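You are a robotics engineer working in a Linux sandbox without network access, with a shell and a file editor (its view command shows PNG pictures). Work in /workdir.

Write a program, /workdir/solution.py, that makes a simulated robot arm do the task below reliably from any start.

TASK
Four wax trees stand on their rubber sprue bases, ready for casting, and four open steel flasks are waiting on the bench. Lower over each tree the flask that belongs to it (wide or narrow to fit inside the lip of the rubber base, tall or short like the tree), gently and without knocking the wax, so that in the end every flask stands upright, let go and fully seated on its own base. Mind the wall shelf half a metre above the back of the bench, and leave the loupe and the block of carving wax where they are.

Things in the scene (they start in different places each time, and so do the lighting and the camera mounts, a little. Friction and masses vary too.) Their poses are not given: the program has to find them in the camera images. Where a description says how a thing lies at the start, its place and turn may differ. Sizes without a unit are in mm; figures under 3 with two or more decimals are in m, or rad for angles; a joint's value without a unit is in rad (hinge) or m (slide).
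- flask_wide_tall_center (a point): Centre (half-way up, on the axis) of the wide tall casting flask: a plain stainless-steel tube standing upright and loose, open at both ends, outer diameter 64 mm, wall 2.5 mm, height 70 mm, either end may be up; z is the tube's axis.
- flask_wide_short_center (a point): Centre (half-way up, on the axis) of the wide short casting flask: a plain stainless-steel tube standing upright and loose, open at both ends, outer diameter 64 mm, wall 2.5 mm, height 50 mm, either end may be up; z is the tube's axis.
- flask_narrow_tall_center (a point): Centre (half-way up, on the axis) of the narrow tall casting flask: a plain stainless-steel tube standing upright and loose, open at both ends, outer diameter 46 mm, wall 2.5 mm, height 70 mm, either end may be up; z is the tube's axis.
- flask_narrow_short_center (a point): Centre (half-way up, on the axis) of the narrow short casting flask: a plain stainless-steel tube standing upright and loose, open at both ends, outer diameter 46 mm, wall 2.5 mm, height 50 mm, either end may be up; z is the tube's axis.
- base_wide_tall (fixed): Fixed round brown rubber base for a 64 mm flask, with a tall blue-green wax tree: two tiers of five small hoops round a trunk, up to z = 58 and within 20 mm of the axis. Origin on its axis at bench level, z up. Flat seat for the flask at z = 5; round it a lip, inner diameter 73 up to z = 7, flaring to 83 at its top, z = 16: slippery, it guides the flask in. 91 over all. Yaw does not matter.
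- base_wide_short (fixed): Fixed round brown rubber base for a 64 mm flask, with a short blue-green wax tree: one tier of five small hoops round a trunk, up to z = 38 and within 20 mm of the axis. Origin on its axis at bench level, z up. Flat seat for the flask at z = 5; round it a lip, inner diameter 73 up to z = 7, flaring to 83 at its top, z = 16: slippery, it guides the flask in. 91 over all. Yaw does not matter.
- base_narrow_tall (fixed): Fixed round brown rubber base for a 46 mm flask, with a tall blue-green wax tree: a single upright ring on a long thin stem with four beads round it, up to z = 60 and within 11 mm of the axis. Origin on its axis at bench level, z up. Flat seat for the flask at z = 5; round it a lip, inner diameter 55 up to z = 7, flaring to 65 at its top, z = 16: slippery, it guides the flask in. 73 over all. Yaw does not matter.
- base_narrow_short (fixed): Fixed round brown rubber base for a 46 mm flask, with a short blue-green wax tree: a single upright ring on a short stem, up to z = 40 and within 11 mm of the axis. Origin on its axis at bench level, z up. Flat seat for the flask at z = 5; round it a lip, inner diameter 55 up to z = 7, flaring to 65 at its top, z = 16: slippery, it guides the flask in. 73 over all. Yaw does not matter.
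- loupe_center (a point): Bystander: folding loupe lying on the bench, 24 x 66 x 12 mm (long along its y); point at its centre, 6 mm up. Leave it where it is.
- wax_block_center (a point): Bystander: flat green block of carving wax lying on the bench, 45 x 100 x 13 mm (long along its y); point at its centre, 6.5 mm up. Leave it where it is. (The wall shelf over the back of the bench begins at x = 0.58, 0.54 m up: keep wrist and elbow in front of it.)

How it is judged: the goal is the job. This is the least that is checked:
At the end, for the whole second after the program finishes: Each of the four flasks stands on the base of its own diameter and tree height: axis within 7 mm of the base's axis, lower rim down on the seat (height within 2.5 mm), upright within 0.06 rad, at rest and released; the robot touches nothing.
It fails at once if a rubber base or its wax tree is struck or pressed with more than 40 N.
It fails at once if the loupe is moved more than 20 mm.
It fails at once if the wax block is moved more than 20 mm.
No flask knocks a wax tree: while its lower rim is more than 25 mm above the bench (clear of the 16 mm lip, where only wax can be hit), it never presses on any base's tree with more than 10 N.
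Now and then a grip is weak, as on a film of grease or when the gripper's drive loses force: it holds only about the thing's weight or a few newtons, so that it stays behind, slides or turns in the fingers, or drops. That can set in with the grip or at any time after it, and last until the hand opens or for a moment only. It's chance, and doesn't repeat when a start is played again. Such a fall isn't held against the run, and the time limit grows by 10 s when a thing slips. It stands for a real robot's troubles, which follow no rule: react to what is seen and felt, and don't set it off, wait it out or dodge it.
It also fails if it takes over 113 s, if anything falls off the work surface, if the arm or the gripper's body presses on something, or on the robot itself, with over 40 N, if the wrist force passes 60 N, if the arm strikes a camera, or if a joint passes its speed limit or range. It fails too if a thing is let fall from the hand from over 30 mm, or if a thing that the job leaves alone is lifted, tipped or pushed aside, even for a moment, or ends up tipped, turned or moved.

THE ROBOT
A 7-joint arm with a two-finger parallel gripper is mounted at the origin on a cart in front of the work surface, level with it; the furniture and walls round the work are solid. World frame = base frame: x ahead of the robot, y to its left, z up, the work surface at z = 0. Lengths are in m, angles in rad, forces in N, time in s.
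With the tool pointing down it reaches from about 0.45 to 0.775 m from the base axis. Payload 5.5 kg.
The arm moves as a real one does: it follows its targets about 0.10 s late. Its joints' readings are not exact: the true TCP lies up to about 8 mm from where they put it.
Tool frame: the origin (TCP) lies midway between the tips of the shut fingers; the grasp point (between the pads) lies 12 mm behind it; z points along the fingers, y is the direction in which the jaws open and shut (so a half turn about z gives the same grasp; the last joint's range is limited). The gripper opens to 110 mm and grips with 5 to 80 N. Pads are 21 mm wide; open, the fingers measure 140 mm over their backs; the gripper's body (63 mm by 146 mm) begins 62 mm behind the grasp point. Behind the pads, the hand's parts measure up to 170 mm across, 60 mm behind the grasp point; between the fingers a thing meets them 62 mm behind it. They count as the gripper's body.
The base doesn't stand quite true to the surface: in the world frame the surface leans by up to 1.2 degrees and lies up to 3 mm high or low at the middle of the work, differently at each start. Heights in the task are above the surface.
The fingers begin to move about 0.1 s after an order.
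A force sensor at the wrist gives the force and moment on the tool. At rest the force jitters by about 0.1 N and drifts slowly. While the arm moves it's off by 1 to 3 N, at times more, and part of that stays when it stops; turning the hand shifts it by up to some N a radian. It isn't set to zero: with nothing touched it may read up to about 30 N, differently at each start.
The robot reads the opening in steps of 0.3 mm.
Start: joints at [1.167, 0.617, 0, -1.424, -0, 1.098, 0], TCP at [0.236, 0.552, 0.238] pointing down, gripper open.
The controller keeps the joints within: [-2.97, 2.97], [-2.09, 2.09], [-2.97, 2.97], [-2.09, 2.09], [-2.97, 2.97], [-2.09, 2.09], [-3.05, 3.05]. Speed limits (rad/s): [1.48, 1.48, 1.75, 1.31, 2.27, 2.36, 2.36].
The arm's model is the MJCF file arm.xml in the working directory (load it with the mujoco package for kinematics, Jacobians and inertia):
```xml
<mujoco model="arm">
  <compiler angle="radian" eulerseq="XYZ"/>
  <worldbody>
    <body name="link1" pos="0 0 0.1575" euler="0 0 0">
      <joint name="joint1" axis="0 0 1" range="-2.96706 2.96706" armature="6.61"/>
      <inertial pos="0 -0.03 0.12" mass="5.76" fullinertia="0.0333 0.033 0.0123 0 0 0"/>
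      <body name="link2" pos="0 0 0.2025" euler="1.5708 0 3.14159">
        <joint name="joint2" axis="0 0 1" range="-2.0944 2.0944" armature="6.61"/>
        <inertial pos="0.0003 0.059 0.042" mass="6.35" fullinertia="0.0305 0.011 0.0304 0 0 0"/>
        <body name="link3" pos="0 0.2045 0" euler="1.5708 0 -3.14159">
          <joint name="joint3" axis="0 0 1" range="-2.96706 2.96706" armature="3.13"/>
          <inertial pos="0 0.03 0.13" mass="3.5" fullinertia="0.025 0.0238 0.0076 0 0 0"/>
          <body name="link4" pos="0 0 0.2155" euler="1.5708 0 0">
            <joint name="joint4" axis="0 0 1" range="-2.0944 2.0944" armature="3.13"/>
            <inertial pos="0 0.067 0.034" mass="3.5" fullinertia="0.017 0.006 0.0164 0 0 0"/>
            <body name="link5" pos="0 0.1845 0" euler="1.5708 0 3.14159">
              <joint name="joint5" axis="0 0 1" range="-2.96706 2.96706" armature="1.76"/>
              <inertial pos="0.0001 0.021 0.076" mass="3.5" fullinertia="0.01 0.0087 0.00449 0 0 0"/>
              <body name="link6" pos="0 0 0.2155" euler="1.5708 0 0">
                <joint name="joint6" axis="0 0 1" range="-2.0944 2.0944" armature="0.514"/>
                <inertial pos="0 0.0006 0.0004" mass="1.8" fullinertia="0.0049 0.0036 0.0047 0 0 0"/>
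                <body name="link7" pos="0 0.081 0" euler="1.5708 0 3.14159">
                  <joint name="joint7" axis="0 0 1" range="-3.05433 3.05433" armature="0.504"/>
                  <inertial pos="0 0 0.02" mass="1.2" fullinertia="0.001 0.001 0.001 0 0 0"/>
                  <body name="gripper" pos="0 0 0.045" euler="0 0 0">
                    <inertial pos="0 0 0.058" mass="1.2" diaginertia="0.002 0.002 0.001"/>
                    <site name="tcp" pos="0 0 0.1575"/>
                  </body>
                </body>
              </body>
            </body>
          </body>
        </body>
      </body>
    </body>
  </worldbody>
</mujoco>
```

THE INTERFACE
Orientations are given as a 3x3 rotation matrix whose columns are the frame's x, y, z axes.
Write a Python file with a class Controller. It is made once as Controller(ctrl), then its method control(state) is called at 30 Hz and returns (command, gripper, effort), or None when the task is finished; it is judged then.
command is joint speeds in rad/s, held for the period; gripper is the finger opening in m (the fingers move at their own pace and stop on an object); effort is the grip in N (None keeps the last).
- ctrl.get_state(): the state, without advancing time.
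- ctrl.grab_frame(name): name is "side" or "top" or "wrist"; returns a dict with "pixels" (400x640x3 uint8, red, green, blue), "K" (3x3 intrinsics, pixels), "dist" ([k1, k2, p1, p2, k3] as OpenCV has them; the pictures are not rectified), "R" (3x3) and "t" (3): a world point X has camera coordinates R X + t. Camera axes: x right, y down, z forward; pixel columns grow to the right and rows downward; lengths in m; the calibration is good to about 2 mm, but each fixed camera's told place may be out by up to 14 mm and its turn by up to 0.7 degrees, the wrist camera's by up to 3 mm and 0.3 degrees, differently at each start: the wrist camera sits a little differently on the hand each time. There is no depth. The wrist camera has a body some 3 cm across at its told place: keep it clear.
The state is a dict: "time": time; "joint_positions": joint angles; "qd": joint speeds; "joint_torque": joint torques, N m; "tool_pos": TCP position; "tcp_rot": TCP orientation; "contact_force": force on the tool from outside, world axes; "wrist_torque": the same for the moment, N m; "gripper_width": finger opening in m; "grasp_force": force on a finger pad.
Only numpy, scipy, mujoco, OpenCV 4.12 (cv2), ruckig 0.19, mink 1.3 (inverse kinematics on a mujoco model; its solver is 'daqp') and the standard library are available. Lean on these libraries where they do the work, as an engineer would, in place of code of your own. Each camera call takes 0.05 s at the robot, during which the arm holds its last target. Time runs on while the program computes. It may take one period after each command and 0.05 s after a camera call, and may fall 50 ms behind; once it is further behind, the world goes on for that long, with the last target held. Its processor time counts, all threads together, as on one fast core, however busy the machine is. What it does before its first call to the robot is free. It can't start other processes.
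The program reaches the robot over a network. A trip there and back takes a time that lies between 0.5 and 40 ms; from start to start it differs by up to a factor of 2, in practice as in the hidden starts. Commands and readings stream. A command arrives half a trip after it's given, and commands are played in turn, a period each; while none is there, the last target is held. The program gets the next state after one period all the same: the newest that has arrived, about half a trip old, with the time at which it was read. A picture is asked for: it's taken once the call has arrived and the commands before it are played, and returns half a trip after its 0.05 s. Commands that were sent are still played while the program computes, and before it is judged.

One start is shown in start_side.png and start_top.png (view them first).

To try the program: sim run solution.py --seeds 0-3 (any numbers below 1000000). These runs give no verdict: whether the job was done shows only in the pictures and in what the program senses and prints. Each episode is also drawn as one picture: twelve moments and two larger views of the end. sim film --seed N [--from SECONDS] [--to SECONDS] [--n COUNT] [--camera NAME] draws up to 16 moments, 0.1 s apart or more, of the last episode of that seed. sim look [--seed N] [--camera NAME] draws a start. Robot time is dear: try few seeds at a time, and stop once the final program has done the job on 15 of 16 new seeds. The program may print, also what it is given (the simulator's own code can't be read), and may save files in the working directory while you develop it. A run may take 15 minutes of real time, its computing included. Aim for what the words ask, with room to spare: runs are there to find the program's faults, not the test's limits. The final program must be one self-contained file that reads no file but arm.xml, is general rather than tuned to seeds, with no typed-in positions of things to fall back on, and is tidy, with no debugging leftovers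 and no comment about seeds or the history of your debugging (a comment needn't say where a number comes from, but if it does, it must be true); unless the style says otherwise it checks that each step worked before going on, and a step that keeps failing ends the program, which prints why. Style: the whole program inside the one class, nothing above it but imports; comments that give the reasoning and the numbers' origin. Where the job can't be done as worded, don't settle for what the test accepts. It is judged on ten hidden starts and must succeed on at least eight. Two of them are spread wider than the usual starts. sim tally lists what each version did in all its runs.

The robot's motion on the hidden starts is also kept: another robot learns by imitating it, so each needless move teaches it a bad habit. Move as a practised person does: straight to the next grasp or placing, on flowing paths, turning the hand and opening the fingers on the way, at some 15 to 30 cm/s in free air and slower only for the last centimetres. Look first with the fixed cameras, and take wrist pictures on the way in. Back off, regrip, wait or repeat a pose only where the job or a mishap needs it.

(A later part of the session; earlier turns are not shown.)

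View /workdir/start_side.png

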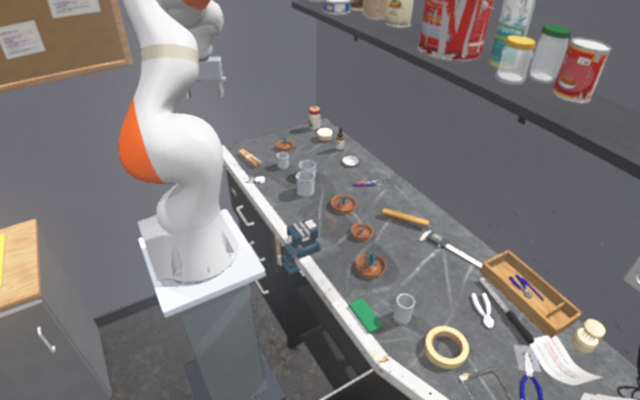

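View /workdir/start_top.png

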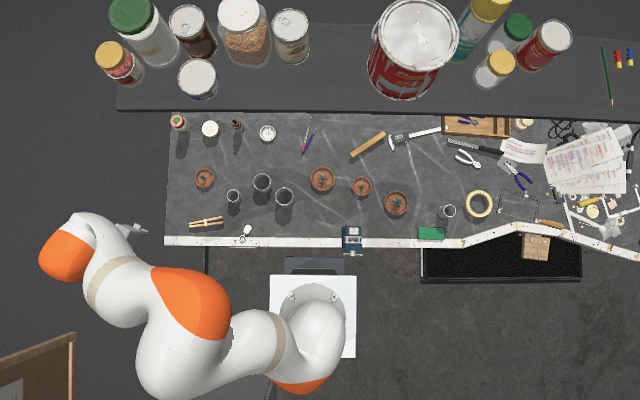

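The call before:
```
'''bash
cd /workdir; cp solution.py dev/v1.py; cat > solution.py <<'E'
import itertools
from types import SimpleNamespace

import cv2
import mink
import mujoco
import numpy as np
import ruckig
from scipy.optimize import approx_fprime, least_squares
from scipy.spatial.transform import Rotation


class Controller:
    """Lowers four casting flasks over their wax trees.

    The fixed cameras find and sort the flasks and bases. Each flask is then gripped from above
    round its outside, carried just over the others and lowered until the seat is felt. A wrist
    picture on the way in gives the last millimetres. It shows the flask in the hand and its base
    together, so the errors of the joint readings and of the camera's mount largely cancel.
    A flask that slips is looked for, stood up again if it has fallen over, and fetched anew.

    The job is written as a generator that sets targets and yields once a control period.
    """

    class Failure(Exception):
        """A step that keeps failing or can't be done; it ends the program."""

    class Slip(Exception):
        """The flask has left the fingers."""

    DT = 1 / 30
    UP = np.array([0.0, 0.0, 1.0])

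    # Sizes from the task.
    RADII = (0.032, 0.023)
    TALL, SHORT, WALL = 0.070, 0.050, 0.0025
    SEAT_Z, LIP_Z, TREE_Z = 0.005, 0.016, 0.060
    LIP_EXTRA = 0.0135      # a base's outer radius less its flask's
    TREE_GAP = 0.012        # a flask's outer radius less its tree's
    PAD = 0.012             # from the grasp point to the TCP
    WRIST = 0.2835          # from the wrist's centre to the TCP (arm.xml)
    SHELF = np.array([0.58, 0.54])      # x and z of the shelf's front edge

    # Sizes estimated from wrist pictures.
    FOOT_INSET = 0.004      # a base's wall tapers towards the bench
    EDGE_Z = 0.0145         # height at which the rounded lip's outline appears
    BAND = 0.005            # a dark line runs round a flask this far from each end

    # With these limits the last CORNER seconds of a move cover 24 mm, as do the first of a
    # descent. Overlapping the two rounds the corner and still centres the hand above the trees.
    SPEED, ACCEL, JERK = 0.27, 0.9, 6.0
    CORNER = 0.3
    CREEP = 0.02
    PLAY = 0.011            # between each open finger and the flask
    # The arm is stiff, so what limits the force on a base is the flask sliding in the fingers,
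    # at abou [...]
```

                if self._reachable([(*tcps[k, :2], height, yaw, -held.tilt), (*tcps[k], yaw, -held.tilt)]):
                    self.dbg = ("spot", tops[k] * 1000, float(yaw), float(cost[k]))
                    return tcps[k], tops[k], yaw
        raise self.Failure(f"there is no room to stand the {self._name(flask)} flask up")

    def _obstacles(self, flask):
        """Everything known but this flask, as upright cylinders: centre, radius, height."""
        found = [(self._point(f), f.radius, self._length(f) + self.SEAT_Z) for f in self.flasks if f is not flask]
        for base in self.bases:
            found += [(self._point(base), base.radius + self.LIP_EXTRA, self.LIP_Z),
                      (self._point(base), base.radius - self.TREE_GAP, self.TREE_Z)]
        return found

    def _room(self, flask, spots):
        """The gap to the nearest known thing that the flask would have, standing at each spot."""
        return np.min([np.linalg.norm((spots - centre)[:, :2], axis=1) - radius
                       for centre, radius, _ in self._obstacles(flask)], axis=0) - flask.radius

    def _clutter_gap(self, points):
        return self._sample(self.top, self.clutter, self._apparent(self.top, points.reshape(1, -1, 3))
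                            ).reshape(points.shape[:-1])

    def _crowding(self, flask, tcps, rots):
        """Cost of each pose of the open hand, which is taken as a few spheres."""
        half = flask.radius + self.PLAY
        spheres = [(*self.mount[1], 0.02)]
        for s in (-1, 1):
            spheres += [(x, s * (half + 0.007), -0.007, 0.007) for x in (-0.005, 0.005)]
            spheres += [(0, s * (half + 0.009), -0.028, 0.011), (0, s * (half + 0.012), -0.05, 0.013)]
            spheres += [(0.02 * s, y, -0.085, 0.013) for y in (-0.072, -0.025, 0.025, 0.072)]
        spheres = np.array(spheres)
        size = spheres[:, 3]
        points = tcps[:, None] + spheres[:, :3] @ rots.transpose(0, 2, 1)
        above = points[..., 2] - self._bench(points.T).T - size - 0.004
        gaps = [above]
        for centre, radius, height in self._obstacles(flask):
            beside = np.linalg.norm((points - centre)[..., :2], axis=-1) - radius - size - 0.015
            gaps.append(np.maximum(beside, above - height))
        cost = sum(2 * (np.minimum(gap.min(1), 0) / 0.01) ** 2 for gap in gaps)
        # The height of the other things on the bench is not known: the lower a part of the hand
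        # is over one of them, the more it costs.
        ground = points * [1, 1, 0]
        over = np.array([self._clutter_gap(part) for part in ground.transpose(1, 0, 2)]).T < size + 0.004
        return cost + (over * np.clip((0.12 - above) / 0.06, 0, 1)).max(1)

    def _reachable(self, poses):
        """Tries the way through poses (x, y, z, yaw, pitch) on the arm's model."""
        arm = mink.Configuration(self.model, self.arm.q)
        u, v, yaw, pitch = self.across.inp.current_position
        last = np.array([u, v, self._height(), yaw, pitch])
        elbow, wrist = (arm.data.body(name).xpos for name in ("link4", "link6"))
        for x, y, z, yaw, pitch in poses:
            lean = self._lean(yaw, pitch)
            # 0.76 is near full stretch; beyond x = 0.68 the wrist comes close to the back wall.
            if not self.MIN_REACH < np.hypot(*(lean + (x, y))) < 0.76 or x + lean[0] > 0.68:
                return False
            goal = np.array([*self._unwarp((x, y), yaw, pitch), z, yaw, pitch])
            count = int(np.abs((goal - last) / [0.03, 0.03, 0.03, 0.15, 0.07]).max()) + 1
            for step in np.linspace(last, goal, count + 1)[1:]:
                # Each step takes 0.11 s at full speed, so the joints' speed limits are tried too.
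                for _ in range(2):
                    self._track(arm, step, 0.07)
                forearm, edge = (wrist - elbow)[::2], self.SHELF - elbow[::2]
                gap = np.linalg.norm(edge - np.clip(edge @ forearm / (forearm @ forearm), 0, 1) * forearm)
                if self._off_track(arm) or gap < 0.085:
                    return False
            last = goal
        return True

    # ---------------------------------------------------------------- motion

    # Two jerk-limited channels run side by side: "across" (x, y, yaw, pitch) and "upward" (z).
    # Either can be given a new target at any time, so lifts, carries and corrections blend.

    def _channel(self, size):
        inp = ruckig.InputParameter(size)
        inp.synchronization = ruckig.Synchronization.Phase
        return SimpleNamespace(inp=inp, out=ruckig.OutputParameter(size), plan=ruckig.Trajectory(size),
                               otg=ruckig.Ruckig(size, self.DT))

    def _aim_across(self, point, yaw, pitch=0.0, pace=1.0):
        # Yaw and pitch get 5 and 2.3 rad for each metre: the joints then keep within their limits.
        inp, scale = self.across.inp, pace * np.array([1, 1, 5, 2.3])
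        inp.target_position = [*self._unwarp(point[:2], yaw, pitch), yaw, pitch]
        inp.max_velocity, inp.max_acceleration, inp.max_jerk = (
            list(limit * scale) for limit in (self.SPEED, self.ACCEL, self.JERK))
        self.across.goal = point

    def _aim_height(self, z, end_speed=0.0, speed=SPEED):
        inp = self.upward.inp
        inp.target_position, inp.target_velocity = [z], [end_speed]
        inp.max_velocity, inp.max_acceleration, inp.max_jerk = [speed], [self.ACCEL], [self.JERK]

    def _recoil(self):
        """Turns a descent round at once; the arm's own lag smooths the step in speed."""
        inp = self.upward.inp
        if inp.current_velocity[0] < 0:
            inp.current_velocity, inp.current_acceleration = [-inp.current_velocity[0]], [0.0]

    def _height(self):
        return self.upward.inp.current_position[0]

    def _force(self):
        return np.array(self.state["contact_force"])

    @staticmethod
    def _left(channel):
        """Seconds until the channel is at its target."""
        channel.otg.calculate(channel.inp, channel.plan)
        return channel.plan.duration if channel.plan.duration > 1e-3 else 0.0

    def _until_within(self, seconds):
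        while self._left(self.across) > seconds:
            yield

    def _arrive(self):
        while self._left(self.across) or self._left(self.upward):
            yield

    def _wait(self, seconds, until=lambda: False):
        end = self.state["time"] + seconds
        while self.state["time"] < end and not until():
            yield

    @staticmethod
    def _turn(yaw, pitch):
        """The hand pointing down, turned by yaw and then tilted about the jaws' axis."""
        return Rotation.from_euler("ZXY", np.stack([yaw, np.full_like(yaw, np.pi), pitch], -1)).as_matrix()

    def _lean(self, yaw, pitch):
        """Where the wrist is, seen from above, relative to the TCP."""
        return -self.WRIST * np.sin(pitch) * np.array([np.cos(yaw), np.sin(yaw)])

    def _warp(self, uv, yaw, pitch):
        """Channel coordinates to x, y: straight lines are pushed out smoothly near MIN_REACH."""
        lean = self._lean(yaw, pitch)
        r = np.hypot(*(uv + lean))
        beyond = np.logaddexp(0, (r - self.MIN_REACH) / self.REACH_BLEND)
        return (uv + lean) / r * (self.MIN_REACH + self.REACH_BLEND * beyond) - lean

    def _unwarp(self, xy, yaw, pitch):
        lean = self._lean(yaw, pitch)
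        r = np.hypot(*(xy + lean))
        beyond = np.log(np.expm1(max(r - self.MIN_REACH, 5e-4) / self.REACH_BLEND))
        return (xy + lean) / r * (self.MIN_REACH + self.REACH_BLEND * beyond) - lean

    def _track(self, arm, pose, seconds):
        u, v, z, yaw, pitch = pose
        self.reach_task.set_target(mink.SE3.from_rotation_and_translation(
            mink.SO3.from_matrix(self._turn(yaw, pitch)), np.r_[self._warp((u, v), yaw, pitch), z]))
        speed = mink.solve_ik(arm, [self.reach_task, self.elbow_task], seconds, "daqp",
                              damping=1e-6, limits=self.limits)
        arm.integrate_inplace(speed, seconds)
        return speed

    def _off_track(self, arm):
        error = self.reach_task.compute_error(arm)
        return np.linalg.norm(error[:3]) > 0.004 or np.linalg.norm(error[3:]) > 0.03

    def _advance(self):
        """Joint speeds for one period. The path waits if the joints can't keep up with it."""
        if not self.stalled:
            for channel in (self.across, self.upward):
                channel.otg.update(channel.inp, channel.out)
                channel.out.pass_to_input(channel.inp)
        u, v, yaw, pitch = self.across.inp.current_position
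        speed = self._track(self.arm, (u, v, self._height(), yaw, pitch), self.DT)
        self.stalled = self.stalled + 1 if self._off_track(self.arm) else 0
        if self.stalled * self.DT > 1.5:
            raise self.Failure("the next pose is out of the arm's reach")
        return speed

    # ---------------------------------------------------------------- the scene

    # One Kalman filter ties all pictures together. Its state holds the errors of the top and the
    # side camera (shift and turn, 6 each), the bench's plane (3), and for each thing x, y and the
    # height over the bench of the circle that is measured: a flask's rim or a base's lip.

    def _survey(self):
        self.top, side, wrist = (self._view(name) for name in ("top", "side", "wrist"))
        self.top.slot, side.slot = 0, 6

        # The search covers the arm's reach on the bench. Real rings score 0.5 or more there, and
        # other things' edges up to 0.25 as a rim and 0.4 as a base.
        found = []
        for group, is_base, z in ((self.bases, True, self.EDGE_Z), (self.flasks, False, 0.06)):
            for radius in self.RADII:
                kind = dict(radius=radius, is_base=is_base)
                grid, score = self._ring_scores(self.top, SimpleNamespace(**kind), np.array([0.48, 0, z]),
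                                                (0.24, 0.68), 0.002)
                for _ in range(2):
                    best = np.unravel_index(score.argmax(), score.shape)
                    if score[best] < 0.25:
                        raise self.Failure("the top camera doesn't show four bases and four flasks")
                    own = dict(tallness=0.0, lip=None) if is_base else dict(seated=False, known=True, tries=0)
                    group.append(SimpleNamespace(slot=15 + 3 * len(found), **kind, **own))
                    found.append(grid[best])
                    score[np.linalg.norm(grid - grid[best], axis=-1) < 0.05] = -1
        self.area = np.min(found, 0)[:2] - 0.02, np.max(found, 0)[:2] + 0.02
        self._map_clutter(found)

        # The spreads are about 0.6 of the task's bounds. Flasks start half-way between tall and
        # short, and when one of a pair turns out taller its twin turns out shorter.
        self.mean = np.r_[np.zeros(15), np.ravel(found)]
        camera = [0.008] * 3 + [0.007] * 3
        self.cov = np.diag(np.square(2 * camera + [0.005, 0.013, 0.013]
                                     + 4 * [0.1, 0.1, 0] + 4 * [0.1, 0.1, 0.01]))
        for a, b in (self.flasks[:2], self.flasks[2:]):
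            self.cov[a.slot + 2, b.slot + 2] = self.cov[b.slot + 2, a.slot + 2] = -0.99 * 0.01 ** 2
        for thing, point in zip(self.bases + self.flasks, found):
            self._note(self.top, thing, point, 0.004)

        # The two cameras can disagree by more than the spacing of the bases allows for matching
        # them one by one, so all four are first matched with one common shift.
        maps = [self._ring_scores(side, b, self._apparent(side, self._point(b)), (0.075, 0.075), 0.003)
                for b in self.bases]
        best = np.unravel_index(sum(score for _, score in maps).argmax(), maps[0][1].shape)
        for base, (grid, _) in zip(self.bases, maps):
            self._note(side, base, grid[best], 0.015)
        for flask in self.flasks:
            self._note(side, flask, reach=0.03)
        for thing in self.bases + self.flasks:
            self._note(wrist, thing)

    def _map_clutter(self, found):
        """For each pixel of the top picture, the distance to anything bright or coloured."""
        top = self.top
        bench = np.median(self._sample(top, top.bright, np.array(found)[None] + [0.06, 0, 0]))
        # Scratches in the bench are less than 1.65 times as bright as it is.
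        odd = np.uint8((top.bright > bench + 0.5) | (np.maximum(top.brown, top.teal) > 0.045))
        pixel = top.C[2] / top.K[0, 0]
        for thing, point in zip(self.bases + self.flasks, found):
            cv2.circle(odd, np.int32(self._pixels(top, point)), round(self._circle(thing) / pixel) + 4, 0, -1)
        self.clutter = pixel * cv2.distanceTransform(1 - odd, cv2.DIST_L2, 3)

    def _bench(self, point, x=None):
        x = self.mean if x is None else x
        return x[12] + x[13] * (point[0] - 0.5) + x[14] * point[1]

    def _point(self, thing, x=None):
        p = (self.mean if x is None else x)[thing.slot:thing.slot + 3]
        return p + self._bench(p, x) * self.UP

    def _doubt(self, thing):
        return np.sqrt(self.cov.diagonal()[thing.slot:thing.slot + 2].max())

    def _apparent(self, view, points, x=None):
        """Where points seem to be by a fixed camera's told pose."""
        if view.slot is None:
            return points
        error = (self.mean if x is None else x)[view.slot:view.slot + 6]
        return points - error[:3] - np.cross(error[3:], points - view.C)

    def _note(self, view, thing, guess=None, reach=None):
        """Measures a thing in a picture, if enough of it shows, and updates the filter."""
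        guess = self._apparent(view, self._point(thing)) if guess is None else guess
        seen = self._measure(view, thing, guess, reach or min(0.004 + 3 * self._doubt(thing), 0.035), 0.55)
        if seen is None:
            return
        if view.slot is None:
            fits = self._fuse(lambda x: self._point(thing, x), seen, 0.003)
        else:
            fits = self._fuse(lambda x: self._pixels(view, self._apparent(view, self._point(thing, x), x)),
                              self._pixels(view, seen), 0.7)
        # Once a flask has been set over a tree, the pairing for that diameter is settled.
        if fits and thing.is_base and view is not self.top and thing.lip is None and self._twin(thing).lip is None:
            self._weigh_tree(view, thing, seen)

    def _fuse(self, predict, measured, sigma):
        H = approx_fprime(self.mean, predict, 1e-4)
        S = H @ self.cov @ H.T + sigma ** 2 * np.eye(len(measured))
        error = measured - predict(self.mean)
        if error @ np.linalg.solve(S, error) > 5 ** 2:
            return False
        gain = np.linalg.solve(S, H @ self.cov).T
        self.mean = self.mean + gain @ error
        self.cov = self.cov - gain @ S @ gain.T
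        return True

    def _put(self, flask, point, known=True):
        """Records where a flask that the hand has dealt with now is; the filter leaves it there."""
        xy = slice(flask.slot, flask.slot + 2)
        self.mean[xy], self.cov[xy], self.cov[:, xy] = point[:2], 0, 0
        flask.known = known

    def _twin(self, thing):
        group = self.bases if thing.is_base else self.flasks
        return next(t for t in group if t.radius == thing.radius and t is not thing)

    def _length(self, flask):
        taller = self.mean[flask.slot + 2] > self.mean[self._twin(flask).slot + 2]
        return self.TALL if taller else self.SHORT

    def _base_for(self, flask):
        short, tall = sorted((b for b in self.bases if b.radius == flask.radius), key=lambda b: b.tallness)
        return tall if self._length(flask) == self.TALL else short

    def _name(self, flask):
        width = "wide" if flask.radius == self.RADII[0] else "narrow"
        return f"{width} {'tall' if self._length(flask) == self.TALL else 'short'}"

    # ---------------------------------------------------------------- pictures

    def _view(self, name):
        """A picture as log brightness and two colour shares, none of which shadows change much."""
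        frame = self.ctrl.grab_frame(name)
        r, g, b = cv2.split(frame["pixels"].astype(np.float32))
        total = r + g + b + 20
        brown, teal = (r - g) / total, ((g + b) / 2 - r) / total
        R = np.array(frame["R"])
        # Most of any picture is grey, so the medians give the colour of the light.
        view = SimpleNamespace(K=np.array(frame["K"]), k1=frame["dist"][0], R=R, C=-R.T @ frame["t"], slot=None,
                               bright=np.log(total), brown=brown - np.median(brown[::8, ::8]),
                               teal=teal - np.median(teal[::8, ::8]))
        if name == "wrist":
            # The first picture is taken at rest; later ones then tell where the hand was for them.
            if self.mount is None:
                rot = np.array(self.state["tcp_rot"])
                self.mount = R @ rot, rot.T @ (view.C - self.state["tool_pos"])
            view.rot = R.T @ self.mount[0]
            view.pos = view.C - view.rot @ self.mount[1]
            view.width, view.held = self.state["gripper_width"], self.held
        return view

    def _look(self, target):
        """A wrist picture: the target is noted now, the untouched things around it later."""
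        view = self._view("wrist")
        if target.is_base or target.tries == 1:
            self._note(view, target)
        self.backlog = [(view, t) for t in self.bases + self.flasks if t is not target and (t.is_base or not t.tries)]
        return view

    @staticmethod
    def _pixels(view, points):
        """Projects points; these lenses have only the first radial term."""
        c = (points - view.C) @ view.R.T
        n = c[..., :2] / np.maximum(c[..., 2:], 1e-3)
        r2 = np.minimum(n[..., :1] ** 2 + n[..., 1:] ** 2, 4)
        return n * (1 + view.k1 * r2) * view.K.diagonal()[:2] + view.K[:2, 2]

    def _sample(self, view, image, points):
        return cv2.remap(image, self._pixels(view, points).astype(np.float32), None, cv2.INTER_LINEAR)

    def _hand_hulls(self, view):
        """Corners of the gripper's body and fingers, with 2 mm to spare."""
        half = view.width / 2
        boxes = [((-0.034, 0.034), (-0.088, 0.088), (-0.1, -0.072))]
        boxes += [((-0.013, 0.013), (s * (half - 0.002), s * (half + 0.018)), (-0.074, 0.002)) for s in (-1, 1)]
        return [view.pos + np.array(list(itertools.product(*box))) @ view.rot.T for box in boxes]

    def _flask_hull(self, view, flask):
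        top = self._apparent(view, self._point(flask))
        if view.slot is None and view.held and view.held.flask is flask:
            top = view.pos + view.rot @ view.held.rim
        angles = np.arange(12) * np.pi / 6
        ring = top + (flask.radius + 0.004) * np.c_[np.cos(angles), np.sin(angles), 0 * angles]
        return np.vstack([ring + self.SEAT_Z * self.UP, ring - self._length(flask) * self.UP])

    def _cover(self, view, hulls):
        mask = np.zeros(view.bright.shape, np.uint8)
        for hull in hulls:
            cv2.fillConvexPoly(mask, cv2.convexHull(np.int32(self._pixels(view, hull))), 1)
        return mask

    def _weigh_tree(self, view, base, lip):
        """Adds to the log odds that the base bears the tall tree, from how high the wax reaches."""
        ray = (lip - view.C) / np.linalg.norm(lip - view.C)
        slant = np.hypot(*ray[:2])
        if slant < 0.25:
            return
        right = np.cross(ray, self.UP) / slant
        up = np.cross(right, ray)
        half = round(1000 * (base.radius - self.TREE_GAP))
        # Seen from above, the far hoops or the ring's far side seem higher than the tree's top.
        overhang = (0.022 if base.radius == self.RADII[0] else 0.006) * (1 - slant)
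        u, v = np.arange(-2 * half, 2 * half + 1) / 1000, np.arange(0, 0.06 * slant + overhang, 0.001)
        patch = lip + v[:, None, None] * up + u[None, :, None] * right
        teal = self._sample(view, view.teal, patch)
        # From the side the wax is thinner than a pixel and only tints what lies behind it.
        thin = cv2.morphologyEx(teal, cv2.MORPH_TOPHAT, np.ones((1, 2 * half + 1), np.uint8))
        wax = np.minimum(thin, teal) > 0.04 if view.slot is None else thin > 0.014
        rows = np.flatnonzero(wax[:, half + half // 3:-half - half // 3].any(1))
        if len(rows) < 8:
            return
        height = self.LIP_Z + (v[rows[-1]] - overhang) / slant
        # Trees read about 42 or 62 mm. A low reading counts only if nothing hides the top.
        excess = np.clip(height - 0.051, -0.01, 0.01)
        if excess < 0:
            hulls = [self._flask_hull(view, f) for f in self.flasks]
            hulls = [h for h in hulls if np.linalg.norm(h.mean(0) - view.C) < np.linalg.norm(lip - view.C)]
            cover = self._cover(view, hulls + (self._hand_hulls(view) if view.slot is None else []))
            if self._sample(view, 1 - cover, patch[rows[-1]:, 2 * half][None, :round(20 * slant)]).min() == 0:
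                return
        pixel = np.linalg.norm(lip - view.C) / view.K[0, 0]
        doubt = (0.001 + 0.005 * (1 - slant) + pixel) / slant
        self.dbg = ("tree", base.slot, height * 1000, slant, doubt * 1000)
        base.tallness += excess * 0.02 / doubt ** 2

    # ---------------------------------------------------------------- circles: rims and lips

    # A flask's body is as grey as the bench, but its rim faces the light and shows as a bright
    # line, even in shadow. A base shows as the edge of a brown patch.

    def _circle(self, thing):
        return thing.radius + (self.LIP_EXTRA if thing.is_base else -self.WALL / 2)

    @staticmethod
    def _spokes(view, centre, axes, count):
        """Directions round a circle, and the length that one pixel covers along each."""
        angles = np.arange(count) * 2 * np.pi / count
        spokes = np.outer(np.cos(angles), axes[:, 0]) + np.outer(np.sin(angles), axes[:, 1])
        ray = centre - view.C
        slant = (spokes @ ray) / max(abs(axes[:, 2] @ ray), 0.2 * np.linalg.norm(ray))
        return spokes, (view.R[2] @ ray) / view.K[0, 0] * np.hypot(1, slant)

    def _measure(self, view, thing, guess, reach, share):
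        """Centre of a level rim or lip within reach of guess, if that share of its outline shows."""
        u, v = self._pixels(view, guess)
        if not (0 < u < view.bright.shape[1] and 0 < v < view.bright.shape[0]):
            return None
        # Only the wrist camera is near enough to tell the height from the circle's size.
        close, ray = view.slot is None, guess - view.C
        slides = (0, -0.01, 0.01) if close and not thing.is_base else (0,)
        grid, score = max((self._ring_scores(view, thing, guess + ray * dz / ray[2], (reach, reach),
                                             0.001 if close else 0.0015) for dz in slides),
                          key=lambda found: found[1].max())
        centre = grid[np.unravel_index(score.argmax(), score.shape)]
        centre, _, seen = self._fit(view, thing, centre, np.eye(3), 0.005 if close else 1e-4)
        return centre if seen >= share else None

    def _ring_scores(self, view, thing, centre, reach, step):
        """For a level grid of centres, the share of the thing's circle that shows round each."""
        radius = self._circle(thing)
        spokes, pixel = self._spokes(view, centre, np.eye(3), 32)
        gaps = np.maximum(1.5 * pixel, 0.003)
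        pad = int((radius + gaps.max()) / step) + 2
        nx, ny = int(reach[0] / step), int(reach[1] / step)
        i, j = np.mgrid[-nx - pad:nx + pad + 1, -ny - pad:ny + pad + 1]
        grid = centre + step * np.stack([i, j, 0 * i], -1)
        image = self._sample(view, view.brown if thing.is_base else view.bright, grid)
        if thing.is_base:
            image = np.clip((image - 0.025) / 0.06, 0, 1)

        def shifted(offset):
            di, dj = pad + np.rint(offset[:2] / step).astype(int)
            return image[di:di + 2 * nx + 1, dj:dj + 2 * ny + 1]

        score = 0
        for spoke, gap in zip(spokes, gaps):
            inner, outer = shifted((radius - gap) * spoke), shifted((radius + gap) * spoke)
            if thing.is_base:
                score = score + np.minimum(inner, shifted(0.7 * radius * spoke)) - outer
            else:
                # In shadow a rim is about 12 % brighter than the wall beside it.
                score = score + np.clip((shifted(radius * spoke) - np.maximum(inner, outer)) / 0.12, -0.5, 1)
        return grid[pad:-pad, pad:-pad], score / len(spokes)

    def _outline(self, view, thing, centre, axes, reach):
        """Points of the circle, found to a fraction of a pixel along 96 spokes."""
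        spokes, pixel = self._spokes(view, centre, axes, 96)
        ring = centre + self._circle(thing) * spokes
        if thing.is_base:
            # On the near side the outline is the base's foot rather than its lip.
            foot = ring - self.EDGE_Z * self.UP - self.FOOT_INSET * spokes - view.C
            foot = view.C + foot * (centre[2] - view.C[2]) / foot[:, 2:]
            ring = ring + np.maximum(((foot - ring) * spokes).sum(1, keepdims=True), 0) * spokes
        step = pixel / 3
        span = int(max(reach / np.median(step), 5))
        half = self.WALL / 2 / np.median(step)
        inner, outer = round(max(half - 1.5, 0)), round(max(half + 2, 4))
        pad = outer + 5
        offsets = np.arange(-span - pad, span + pad + 1) * step[:, None]
        profile = self._sample(view, view.brown if thing.is_base else view.bright,
                               ring[:, None] + offsets[..., None] * spokes[:, None])

        def at(k):
            return profile[:, pad + k:pad + k + 2 * span + 1]

        if thing.is_base:
            response, clear = at(-3) + at(-2) - at(2) - at(3), at(-5) - at(5) > 0.04
        else:
            # The weaker of the rim's two edges leads, or the dark band below it would win.
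            rise, fall = at(-inner) - at(-outer), at(inner) - at(outer)
            clear = np.minimum(rise, fall) > 0.025
            rise, fall = np.arcsinh(rise / 0.04), np.arcsinh(fall / 0.04)
            response = np.minimum(rise, fall) + 0.25 * (rise + fall)
        peak = response.argmax(1)
        rows = np.flatnonzero(clear[np.arange(len(peak)), peak] & (peak > 0) & (peak < 2 * span))
        a, b, c = (response[rows, peak[rows] + k] for k in (-1, 0, 1))
        shift = (peak[rows] - span + (a - c) / (2 * (a - 2 * b + c) - 1e-9)) * step[rows]
        return ring[rows] + shift[:, None] * spokes[rows], pixel[rows]

    def _fit(self, view, thing, centre, axes, depth_doubt, hinged=False):
        """Fits a circle's centre and, if hinged, its turn about the y of axes.

        Returns both, and the share of the outline that lies within a pixel of the fit.
        """
        radius, p = self._circle(thing), np.r_[centre, 0.0]

        def turned(angle):
            return cv2.Rodrigues(angle * axes[:, 1])[0] @ axes if hinged else axes

        def miss(rays, c, normal, r):
            scale = ((c - view.C) @ normal) / (rays @ normal)
            return (np.linalg.norm(view.C + rays * scale[:, None] - c, axis=1) - r) / scale

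        def residuals(p, rays, pixel):
            normal = turned(p[3])[:, 2]
            error = miss(rays, p[:3], normal, radius)
            if thing.is_base:
                error = np.minimum(error, miss(rays, p[:3] - self.EDGE_Z * normal, normal, radius - self.FOOT_INSET))
            return np.r_[error / (0.4 * pixel), (p[:3] - centre) @ normal / depth_doubt, p[3] / 0.3]

        for reach in (0.004, 0.002):
            points, pixel = self._outline(view, thing, p[:3], turned(p[3]), reach)
            if len(points) < 15:
                return centre, 0.0, 0.0
            result = least_squares(residuals, p, args=(points - view.C, pixel), loss="cauchy",
                                   x_scale=[1e-3, 1e-3, 1e-3, 0.03], max_nfev=12)
            p = result.x
        return p[:3], p[3], (np.abs(result.fun[:-2]) < 2.5).sum() / 96

    # ---------------------------------------------------------------- the flask in the hand

    def _held_rim(self, view, hinged):
        held = self.held
        axes = view.rot @ Rotation.from_euler("y", held.tilt).as_matrix()
        rim, turn, seen = self._fit(view, held.flask, view.pos + view.rot @ held.rim, axes, 0.01, hinged)
        self.dbg = ("in_hand", view.rot.T @ (rim - view.pos) * 1000, float(turn), float(seen))
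        return view.rot.T @ (rim - view.pos), turn, seen

    def _calibrate_hold(self, view):
        """Notes how the camera sees the flask just gripped, which is known to be upright."""
        held = self.held
        rim = self._measure(view, held.flask, view.pos + view.rot @ held.rim, 0.006, 0.3)
        held.certain = rim is not None
        if held.certain:
            held.rim = view.rot.T @ (rim - view.pos)
            held.bias = self._held_rim(view, True)[1]

    def _still_in_place(self, view):
        """Whether the flask sits as it was gripped, within about what the fit can tell."""
        held = self.held
        if not held.certain:
            return False
        rim, turn, seen = self._held_rim(view, True)
        held.certain = seen > 0.3 and np.linalg.norm(rim - held.rim) < 0.002 and abs(turn - held.bias) < 0.06
        return held.certain

    def _find_in_hand(self, view):
        """Finds a flask that may have slid or turned between the pads by matching the whole tube."""
        held, half = self.held, self._length(self.held.flask) / 2
        view.edges = self._edge_maps(view, self._cover(view, self._hand_hulls(view)[:1]))
        x, z, tilt = np.meshgrid(np.arange(-0.012, 0.013, 0.003), np.arange(-0.042, 0.003, 0.003),
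                                 held.tilt + np.arange(-0.48, 0.49, 0.06))
        down = np.c_[np.sin(tilt.ravel()), np.zeros(x.size), np.cos(tilt.ravel())]
        centres = np.c_[x.ravel() + held.rim[0], np.full(x.size, held.rim[1]), z.ravel()] + half * down
        poses = np.c_[view.pos + centres @ view.rot.T, down @ view.rot.T]
        poses = poses[np.argsort(-self._tube_scores(view, held.flask, poses, 1))[:20]]
        poses, score = self._polish([view], held.flask, poses, resting=False)
        centre, down = view.rot.T @ (poses[0, :3] - view.pos), view.rot.T @ poses[0, 3:]
        self.dbg = ("found in hand", (centre - half * down) * 1000, down * 100, float(score))
        if score < 0.15:
            raise self.Failure(f"the {self._name(held.flask)} flask can't be made out in the hand")
        held.rim, held.tilt = centre - half * down, np.arctan2(down[0], down[2])
        rim, _, seen = self._held_rim(view, False)
        if seen > 0.4 and np.linalg.norm(rim - held.rim) < 0.003:
            held.rim = rim

    # ---------------------------------------------------------------- whole tubes in any pose

    # A pose is a row of centre and axis. It scores by the length of the tube's visible edges that
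    # lies on picture edges of the same direction; 1 is both edges of a whole rim.

    def _edge_maps(self, view, cover):
        """A map for each edge direction and one of non-steel colour, stacked, in three tolerances."""
        image = cv2.GaussianBlur(np.dstack([view.bright, 3 * view.brown]), (0, 0), 0.7)
        gx, gy = (cv2.Sobel(image, cv2.CV_32F, i, 1 - i, scale=1 / 8) for i in (1, 0))
        xx, yy, xy = (cv2.GaussianBlur(m.sum(2), (0, 0), 0.8) for m in (gx * gx, gy * gy, gx * gy))
        energy = xx + yy + 1e-9
        # Strength saturates early, so that a flask in shadow counts almost like a lit one.
        strength = energy / (energy + 0.015 ** 2) * (0.75 + 0.25 / (1 + 0.06 / np.sqrt(energy)))
        # Taking 0.3 off makes an expected edge that is missing count against a pose.
        layers = [strength * np.maximum(((xx - yy) * np.cos(a) + 2 * xy * np.sin(a)) / energy, 0) ** 3 - 0.3
                  for a in np.float32(np.arange(self.TURNS) * 2 * np.pi / self.TURNS)]
        layers = np.float32([*layers, np.clip(np.maximum(view.brown, view.teal) / 0.04 - 0.6, 0, 1)])
        layers = np.pad(layers * (1 - cover), ((0, 0), (40, 40), (40, 40)))
        edges = np.vstack(layers[:-1])
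        return [cv2.GaussianBlur(np.vstack([cv2.dilate(edges, np.ones((size, size), np.uint8)), layers[-1]]),
                                 (0, 0), 0.4 * size) for size in (5, 3, 1)]

    def _tube_points(self, view, flask, poses, count):
        """Where to sample the stacked edge maps for each pose, and with what weights."""
        radius, end, bore = flask.radius, self._length(flask) / 2, flask.radius - self.WALL
        centres, axes = poses[:, :3], poses[:, 3:]
        along = ((view.C - centres) * axes).sum(1, keepdims=True)
        axes, along = np.where(along < 0, -axes, axes), np.abs(along)
        front = view.C - centres - along * axes
        distance = np.linalg.norm(front, axis=1, keepdims=True) + 1e-9
        front = front / distance
        side = np.cross(axes, front)

        # Half angles of what shows: the outer wall, the rest of the near end, and the far end
        # as seen through the bore.
        limb = np.arccos(np.minimum(radius / distance, 1))
        back = (np.pi - limb) * (along > end)
        k = 2 * end / (along + end)
        cosine = (bore ** 2 * (2 - k) - k * distance ** 2) / (2 * (1 - k) * bore * distance)
        through = (np.pi - np.arccos(np.clip(cosine, -1, 1))) * (along > end)
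        facing = np.clip((along - end) / distance, 0, 1)
        # Each curve: middle angle, half angle, radius, middle height, half height, weight.
        edges = [(0, limb, radius, end, 0, 1), (np.pi, back, radius, end, 0, 1),
                 (0, limb * facing, bore, end, 0, 1), (np.pi, back, bore, end, 0, 1),
                 (0, limb, radius, -end, 0, 1), (np.pi, through, bore, -end, 0, 1),
                 (limb, 0, radius, 0, end * (limb > 0), 1), (-limb, 0, radius, 0, end * (limb > 0), 1),
                 (0, 0.8 * limb, radius, end - self.BAND, 0, 0.7), (0, 0.8 * limb, radius, self.BAND - end, 0, 0.7)]
        steel = [(0, 0.8 * limb, radius, 0.4 * end, 0, -2), (0, 0.8 * limb, radius, -0.4 * end, 0, -2),
                 (0, np.pi * (along > end), radius - self.WALL / 2, end, 0, -1)]
        angle, sweep, r, height, rise, weight = (np.stack([value + 0 * limb for value in column], 1)
                                                 for column in zip(*edges, *steel))
        t = np.linspace(-1, 1, 2 * count + 1)
        angle, height = (angle + sweep * t)[..., None], (height + rise * t)[..., None]
        centres, axes, front, side = (a[:, None, None] for a in (centres, axes, front, side))
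        uv = self._pixels(view, centres + height * axes + r[..., None] * (np.cos(angle) * front + np.sin(angle) * side))

        run, uv = np.diff(uv[:, :, ::2], axis=2), uv[:, :, 1::2]
        pixel = np.hypot(distance, along)[..., None] / view.K[0, 0]
        weight = weight * np.hypot(run[..., 0], run[..., 1]) * pixel / (4 * np.pi * radius)
        layer = np.rint(np.arctan2(run[..., 0], -run[..., 1]) * self.TURNS / np.pi).astype(int) % self.TURNS
        layer[:, len(edges):] = self.TURNS
        rows, columns = view.bright.shape
        uv = np.clip(uv, -20, (columns + 20, rows + 20)) + 40
        uv[..., 1] += (rows + 80) * layer
        return np.float32(uv.reshape(len(uv), -1, 2)), np.float32(weight.reshape(len(uv), -1))

    def _tube_scores(self, view, flask, poses, level):
        uv, weight = self._tube_points(view, flask, poses, 8)
        return (cv2.remap(view.edges[level], uv, None, cv2.INTER_LINEAR) * weight).sum(1)

    def _lowest(self, flask, poses):
        """Height of the tube's lowest point over the bench."""
        return (poses[:, 2] - self._bench(poses.T) - self._length(flask) / 2 * np.abs(poses[:, 5])
                - flask.radius * np.hypot(poses[:, 3], poses[:, 4]))

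    def _unlikely(self, flask, poses):
        """A fallen flask rests on the bench or a lip, and can lean only against something."""
        leaning = np.clip(np.hypot(poses[:, 3], poses[:, 4]) / 0.15, 0, 1) * np.clip(np.abs(poses[:, 5]) / 0.2, 0, 1)
        alone = self._room(flask, poses[:, :3]) > 0.015
        return leaning * (0.03 + 0.12 * alone) + 15 * np.maximum(np.abs(self._lowest(flask, poses) - 0.008) - 0.01, 0)

    def _tube_candidates(self, view, flask, near, reach):
        """The best poses of a coarse search: leans 15 degrees apart, on tiles of 25 mm.

        Within a tile the tube's outline hardly changes, so it is only shifted in the picture.
        """
        axes = [self.UP[None]]
        for lean in np.radians([15, 30, 45, 60, 75, 90]):
            count = round(24 * np.sin(lean) ** 0.8)
            a = np.arange(count // 2 if lean > 1.5 else count) * 2 * np.pi / count
            axes.append(np.c_[np.sin(lean) * np.cos(a), np.sin(lean) * np.sin(a), np.full(len(a), np.cos(lean))])
        axes = np.vstack(axes)
        shifts = np.array(list(np.ndindex(9, 9))) * 3 - 12
        stride = np.int32([1, view.edges[0].shape[1]])
        steps = np.arange(-reach, reach + 0.001, 0.025)
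        found = []
        for x, y in itertools.product(near[0] + steps, near[1] + steps):
            poses = np.c_[np.tile((x, y, 0), (len(axes), 1)), axes]
            poses[:, 2] = 0.003 - self._lowest(flask, poses)
            u, v = self._pixels(view, poses[0, :3])
            # The gripper's body hides the rows below about 320.
            if not (10 < u < 630 and 10 < v < 310):
                continue
            uv, weight = self._tube_points(view, flask, poses, 5)
            index = (np.rint(uv).astype(np.int32) @ stride)[..., None] + np.int32(shifts @ stride)
            score = (weight[:, None] @ view.edges[0].take(index))[:, 0] - self._unlikely(flask, poses)[:, None]
            for k in np.argsort(-score.max(1))[:4]:
                ray = view.R @ (poses[k, :3] - view.C)
                ray = (ray + np.r_[shifts[score[k].argmax()] * ray[2] / view.K[0, 0], 0]) @ view.R
                found.append((score[k].max(), *(view.C + ray * (poses[k, 2] - view.C[2]) / ray[2]), *axes[k]))
        found = np.reshape(found, (-1, 7))
        return found[np.argsort(-found[:, 0])[:40], 1:]

    def _polish(self, views, flask, poses, resting=True):
        """Improves poses by ever smaller random changes; returns the best few and the best score."""
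        rng = np.random.default_rng(0)
        for level, spread, keep, tries in ((1, 1.0, 50, 40), (1, 0.6, 25, 40), (1, 0.4, 12, 60), (2, 0.4, 8, 80),
                                           (2, 0.25, 6, 120), (2, 0.15, 4, 150), (2, 0.08, 4, 100)):
            poses = poses[:keep]
            noise = rng.normal(0, spread, (len(poses), tries, 7))
            noise[:, 0] = 0
            # Depth is the least certain, so it gets its own, larger change along the line of sight.
            ray = poses[:, None, :3] - views[-1].C
            trials = poses[:, None] + noise[..., :6] * [0.002, 0.002, 0, 0.09, 0.09, 0.09]
            trials[..., :3] += 0.004 * noise[..., 6:] * ray / ray[..., 2:]
            trials[..., 3:] /= np.linalg.norm(trials[..., 3:], axis=-1, keepdims=True)
            flat = trials.reshape(-1, 6)
            score = np.mean([self._tube_scores(view, flask, flat, level) for view in views], axis=0)
            score = (score - self._unlikely(flask, flat) if resting else score).reshape(len(poses), tries)
            order = np.argsort(-score.max(1))
            poses = trials[order, score.argmax(1)[order]]
        return poses, score.max()
E
cat > dev/wrap.py <<'E'

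_Base=Controller
class Controller(_Base):
    def __init__(s,ctrl):
        s.log=[];s.frames=[];s.notes=[];s.gap=9;s.stalls=0;s.vmax=np.zeros(7)
        outer=s
        class Spy:
            def get_state(_): return ctrl.get_state()
            def grab_frame(_,n):
                f=ctrl.grab_frame(n);outer.frames.append((n,len(outer.log),f));return f
        np.set_printoptions(precision=1,suppress=True,linewidth=200)
        super().__init__(Spy())
    def __setattr__(s,k,v):
        if k=='dbg': s.say(*['%.3f'%a if isinstance(a,float) else a for a in v])
        else: object.__setattr__(s,k,v)
    def say(s,*a): s.notes.append('%6.2f f%d '%(s.state['time'],len(s.frames)-1)+' '.join(map(str,a)))
    def _measure(s,view,thing,guess,reach,share):
        r=super()._measure(view,thing,guess,reach,share)
        if share!=0.55: s.say('measure','base' if thing.is_base else 'flask',thing.slot,guess*1000,None if r is None else (r-guess)*1000)
        return r
    def _pick(s,f):
        s.say('PICK',s._name(f),f.tries,np.array([b.tallness for b in s.bases]),np.array([s.mean[k.slot+2] for k in s.flasks])*1000)
        if f.tries>1: print('%.1f retry'%s.state['time'],s._name(f))
        yield from super()._pick(f)
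    def _search(s,f):
        r=yield from super()._search(f);print('%.1f search'%s.state['time'],r[0]*1000,r[1]*100);return r
    def _find_in_hand(s,v):
        a=s.held.rim;super()._find_in_hand(v);print('%.1f in hand'%s.state['time'],a*1000,s.held.rim*1000,'%.3f'%s.held.tilt)
    def _polish(s,*a,**k):
        r=super()._polish(*a,**k);s.say('polish',r[0][0,:3]*1000,r[0][0,3:]*100,'%.2f'%r[1]);return r
    def _lower(s,z,*a):
        r=yield from super()._lower(z,*a);s.say('lowered',r,'tcp-goal %.1f'%(1000*(s.state['tool_pos'][2]-z)))
        if not r: print('%.1f caught'%s.state['time'])
        return r
    def control(s,st):
        import pickle,traceback
        try: r=super().control(st)
        except Exception: print(traceback.format_exc());r=None
        s.log.append((st,[*s.across.inp.current_position,s._height()],s.opening))
        e,w=(s.arm.data.body(n).xpos[::2] for n in ('link4','link6'));a,b=w-e,s.SHELF-e
        s.gap=min(s.gap,np.linalg.norm(b-np.clip(a@b/(a@a),0,1)*a));s.stalls+=s.stalled>0
        if r is not None: s.vmax=np.maximum(s.vmax,abs(r[0])/[1.48,1.48,1.75,1.31,2.27,2.36,2.36])
        if r is None or st['time']>110 and len(s.log)%30==0:
            name='data/run_%d.pkl'%(int(abs(s.frames[0][2]['t'][1])*1e7)%1000000)
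            pickle.dump((s.log,s.frames,s.notes),open(name,'wb'));print(name,[int(f.seated) for f in s.flasks],[f.tries for f in s.flasks],'shelf %.0f stalls %d'%(1000*s.gap,s.stalls),np.int32(100*s.vmax))
        return r
E
sed -i 's/^    while c.backlog.*//' dev/off.py; OMP_NUM_THREADS=1 python dev/off.py
cat > dev/clut.py <<'E'
import sys,pickle,numpy as np,cv2
sys.path.insert(0,'.')
from solution import Controller
class Fake:
    def __init__(s,f): s.st,s.fr=pickle.load(open(f,'rb'))
    def get_state(s): return s.st
    def grab_frame(s,n): return s.fr[n]
ims=[]
for s in (0,3,10,11):
    k=Fake('data/s%03d.pkl'%s);c=Controller(k);c._survey();im=k.fr['top']['pixels'].copy();im[c.clutter==0]=(255,0,255);ims.append(cv2.resize(im[110:260,160:500],None,fx=2.5,fy=2.5))
cv2.imwrite('pics/a.png',np.vstack([np.hstack(ims[:2]),np.hstack(ims[2:])])[...,::-1])
E
python dev/clut.py
```

View /workdir/pics/a.png

```text
data/s000.pkl ++++++++ ++++++++ ........ 0.32s [50.7 69.1 69.4 50.5] [50.7 69.1 69.4 50.5] [ 4.  -3.6 -1.6  4.3] doubt [9.1 9.1 9.4 9.3] rmin 0.451
       ['S:60(0.86,7)'] ['S:42(0.77,7)'] ['S:46(0.68,8)'] ['S:63(0.82,7)']
data/s001.pkl ++++++++ ++++++++ .+.+.... 0.35s [69.6 50.3 68.7 51.2] [69.6 50.3 68.7 51.2] [-1.7  7.3 -1.8 10.9] doubt [3.7 4.  3.7 5.2] rmin 0.496
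       ['S:47(0.81,7)'] ['S:63(0.85,7)', 'W:64(0.58,8)'] ['S:45(0.66,9)'] ['S:63(0.83,7)', 'W:63(0.76,5)']
data/s002.pkl ++++++++ ++.+++++ ...+..+. 0.32s [49.9 70.1 66.1 53.7] [49.9 70.1 66.1 53.7] [-3.4  4.2  0.  -7.1] doubt [3.8 4.5 2.5 5.3] rmin 0.425
       ['S:42(0.76,7)'] ['S:65(0.83,7)'] None ['S:43(0.87,7)', 'W:39(0.61,7)']
data/s003.pkl ++++++++ ++++++++ ..+.+... 0.31s [67.4 52.4 49.6 70.4] [67.4 52.4 49.6 70.4] [ 2.7 -4.  11.6 -3. ] doubt [2.5 3.9 3.5 5.1] rmin 0.434
       ['S:61(0.64,9)'] ['S:41(0.78,7)'] ['S:61(0.84,7)', 'W:62(0.78,5)'] ['S:44(0.82,7)']
data/s004.pkl ++++++++ ++++++++ .+.+..+. 0.32s [69.4 50.5 48.  71.4] [69.4 50.5 48.  71.4] [-2.6  8.5  2.2 -2.3] doubt [4.1 3.6 2.3 3.3] rmin 0.488
       ['S:44(0.79,7)'] ['S:62(0.85,7)', 'W:61(0.65,7)'] ['S:67(0.61,10)'] ['S:45(0.81,7)']
data/s005.pkl ++++++++ ++++++++ +.+..... 0.33s [51.3 68.7 68.8 51. ] [51.3 68.7 68.8 51. ] [-6.1  4.2  6.4 -2.9] doubt [3.7 3.9 4.3 4. ] rmin 0.454
       ['S:45(0.86,7)', 'W:43(0.65,7)'] ['S:63(0.80,7)'] ['S:62(0.87,7)', 'W:69(0.51,10)'] ['S:41(0.68,8)']
data/s006.pkl ++++++++ ++++++++ .+..+... 0.31s [69.2 50.7 70.  50. ] [69.2 50.7 70.  50. ] [ 2.6 -9.2  3.9 -2. ] doubt [2.5 4.4 4.1 3.8] rmin 0.449
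       ['S:63(0.64,9)'] ['S:44(0.84,7)', 'W:38(0.74,6)'] ['S:66(0.80,7)'] ['S:46(0.80,7)']
data/s007.pkl ++++++++ ++++++++ ......+. 0.31s [70.1 49.9 69.5 50.5] [70.1 49.9 69.5 50.5] [-2.4  4.4  4.  -4.2] doubt [5.  5.3 2.9 4.6] rmin 0.475
       ['S:43(0.66,8)'] ['S:62(0.84,7)'] ['S:64(0.76,7)'] ['S:41(0.82,7)']
data/s008.pkl ++++++++ ++++++.+ .....++. 0.33s [69.6 50.2 70.  50.1] [69.6 50.2 70.  50.1] [ 2.2 -4.   2.7 -2.5] doubt [3.8 2.5 2.5 3.8] rmin 0.427
       ['S:63(0.60,10)'] ['S:40(0.81,7)'] ['S:65(0.66,9)'] ['S:43(0.71,8)']
data/s009.pkl ++++++++ ++++++++ ...++.+. 0.32s [47.9 72.  48.  71.6] [47.9 72.  48.  71.6] [ 3.8 -3.7  4.1 -7. ] doubt [2.3 4.5 2.3 3.8] rmin 0.501
       ['S:64(0.76,7)'] ['S:42(0.80,7)'] ['S:63(0.82,7)'] ['S:44(0.86,7)', 'W:39(0.63,7)']
data/s010.pkl ++++++++ ++++.+++ ...++... 0.33s [46.3 73.4 69.7 50.4] [46.3 73.4 69.7 50.4] [ 3.2 -4.1 -2.9  7.3] doubt [2.5 3.9 3.7 4.5] rmin 0.442
       ['S:62(0.70,8)'] ['S:38(0.81,7)'] ['S:44(0.82,7)'] ['S:64(0.87,7)', 'W:66(0.57,8)']
data/s011.pkl ++++++++ ++++++++ .+.+.... 0.33s [70.1 49.8 68.7 51.3] [70.1 49.8 68.7 51.3] [-2.7 10.7 -3.7  8.2] doubt [3.5 3.5 4.2 3.6] rmin 0.425
       ['S:41(0.65,9)'] ['S:64(0.84,7)', 'W:60(0.79,5)'] ['S:41(0.77,7)'] ['S:64(0.86,7)', 'W:62(0.63,7)']
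data/s012.pkl ++++++++ ++++++++ +.+..... 0.33s [68.8 51.  51.  69.2] [68.8 51.  51.  69.2] [-6.2  4.1  8.9 -3.4] doubt [3.7 3.7 5.5 4.7] rmin 0.421
       ['S:43(0.85,7)', 'W:40(0.56,8)'] ['S:61(0.83,7)'] ['S:64(0.86,7)', 'W:61(0.67,6)'] ['S:42(0.76,7)']
data/s013.pkl ++++++++ ++++++++ +.....+. 0.31s [68.9 51.  67.6 51.9] [68.9 51.  67.6 51.9] [ 6.7 -2.4  4.1 -3.4] doubt [3.6 4.5 2.5 3.7] rmin 0.468
       ['S:61(0.86,7)', 'W:62(0.54,9)'] ['S:44(0.70,8)'] ['S:62(0.80,7)'] ['S:42(0.76,7)']
```

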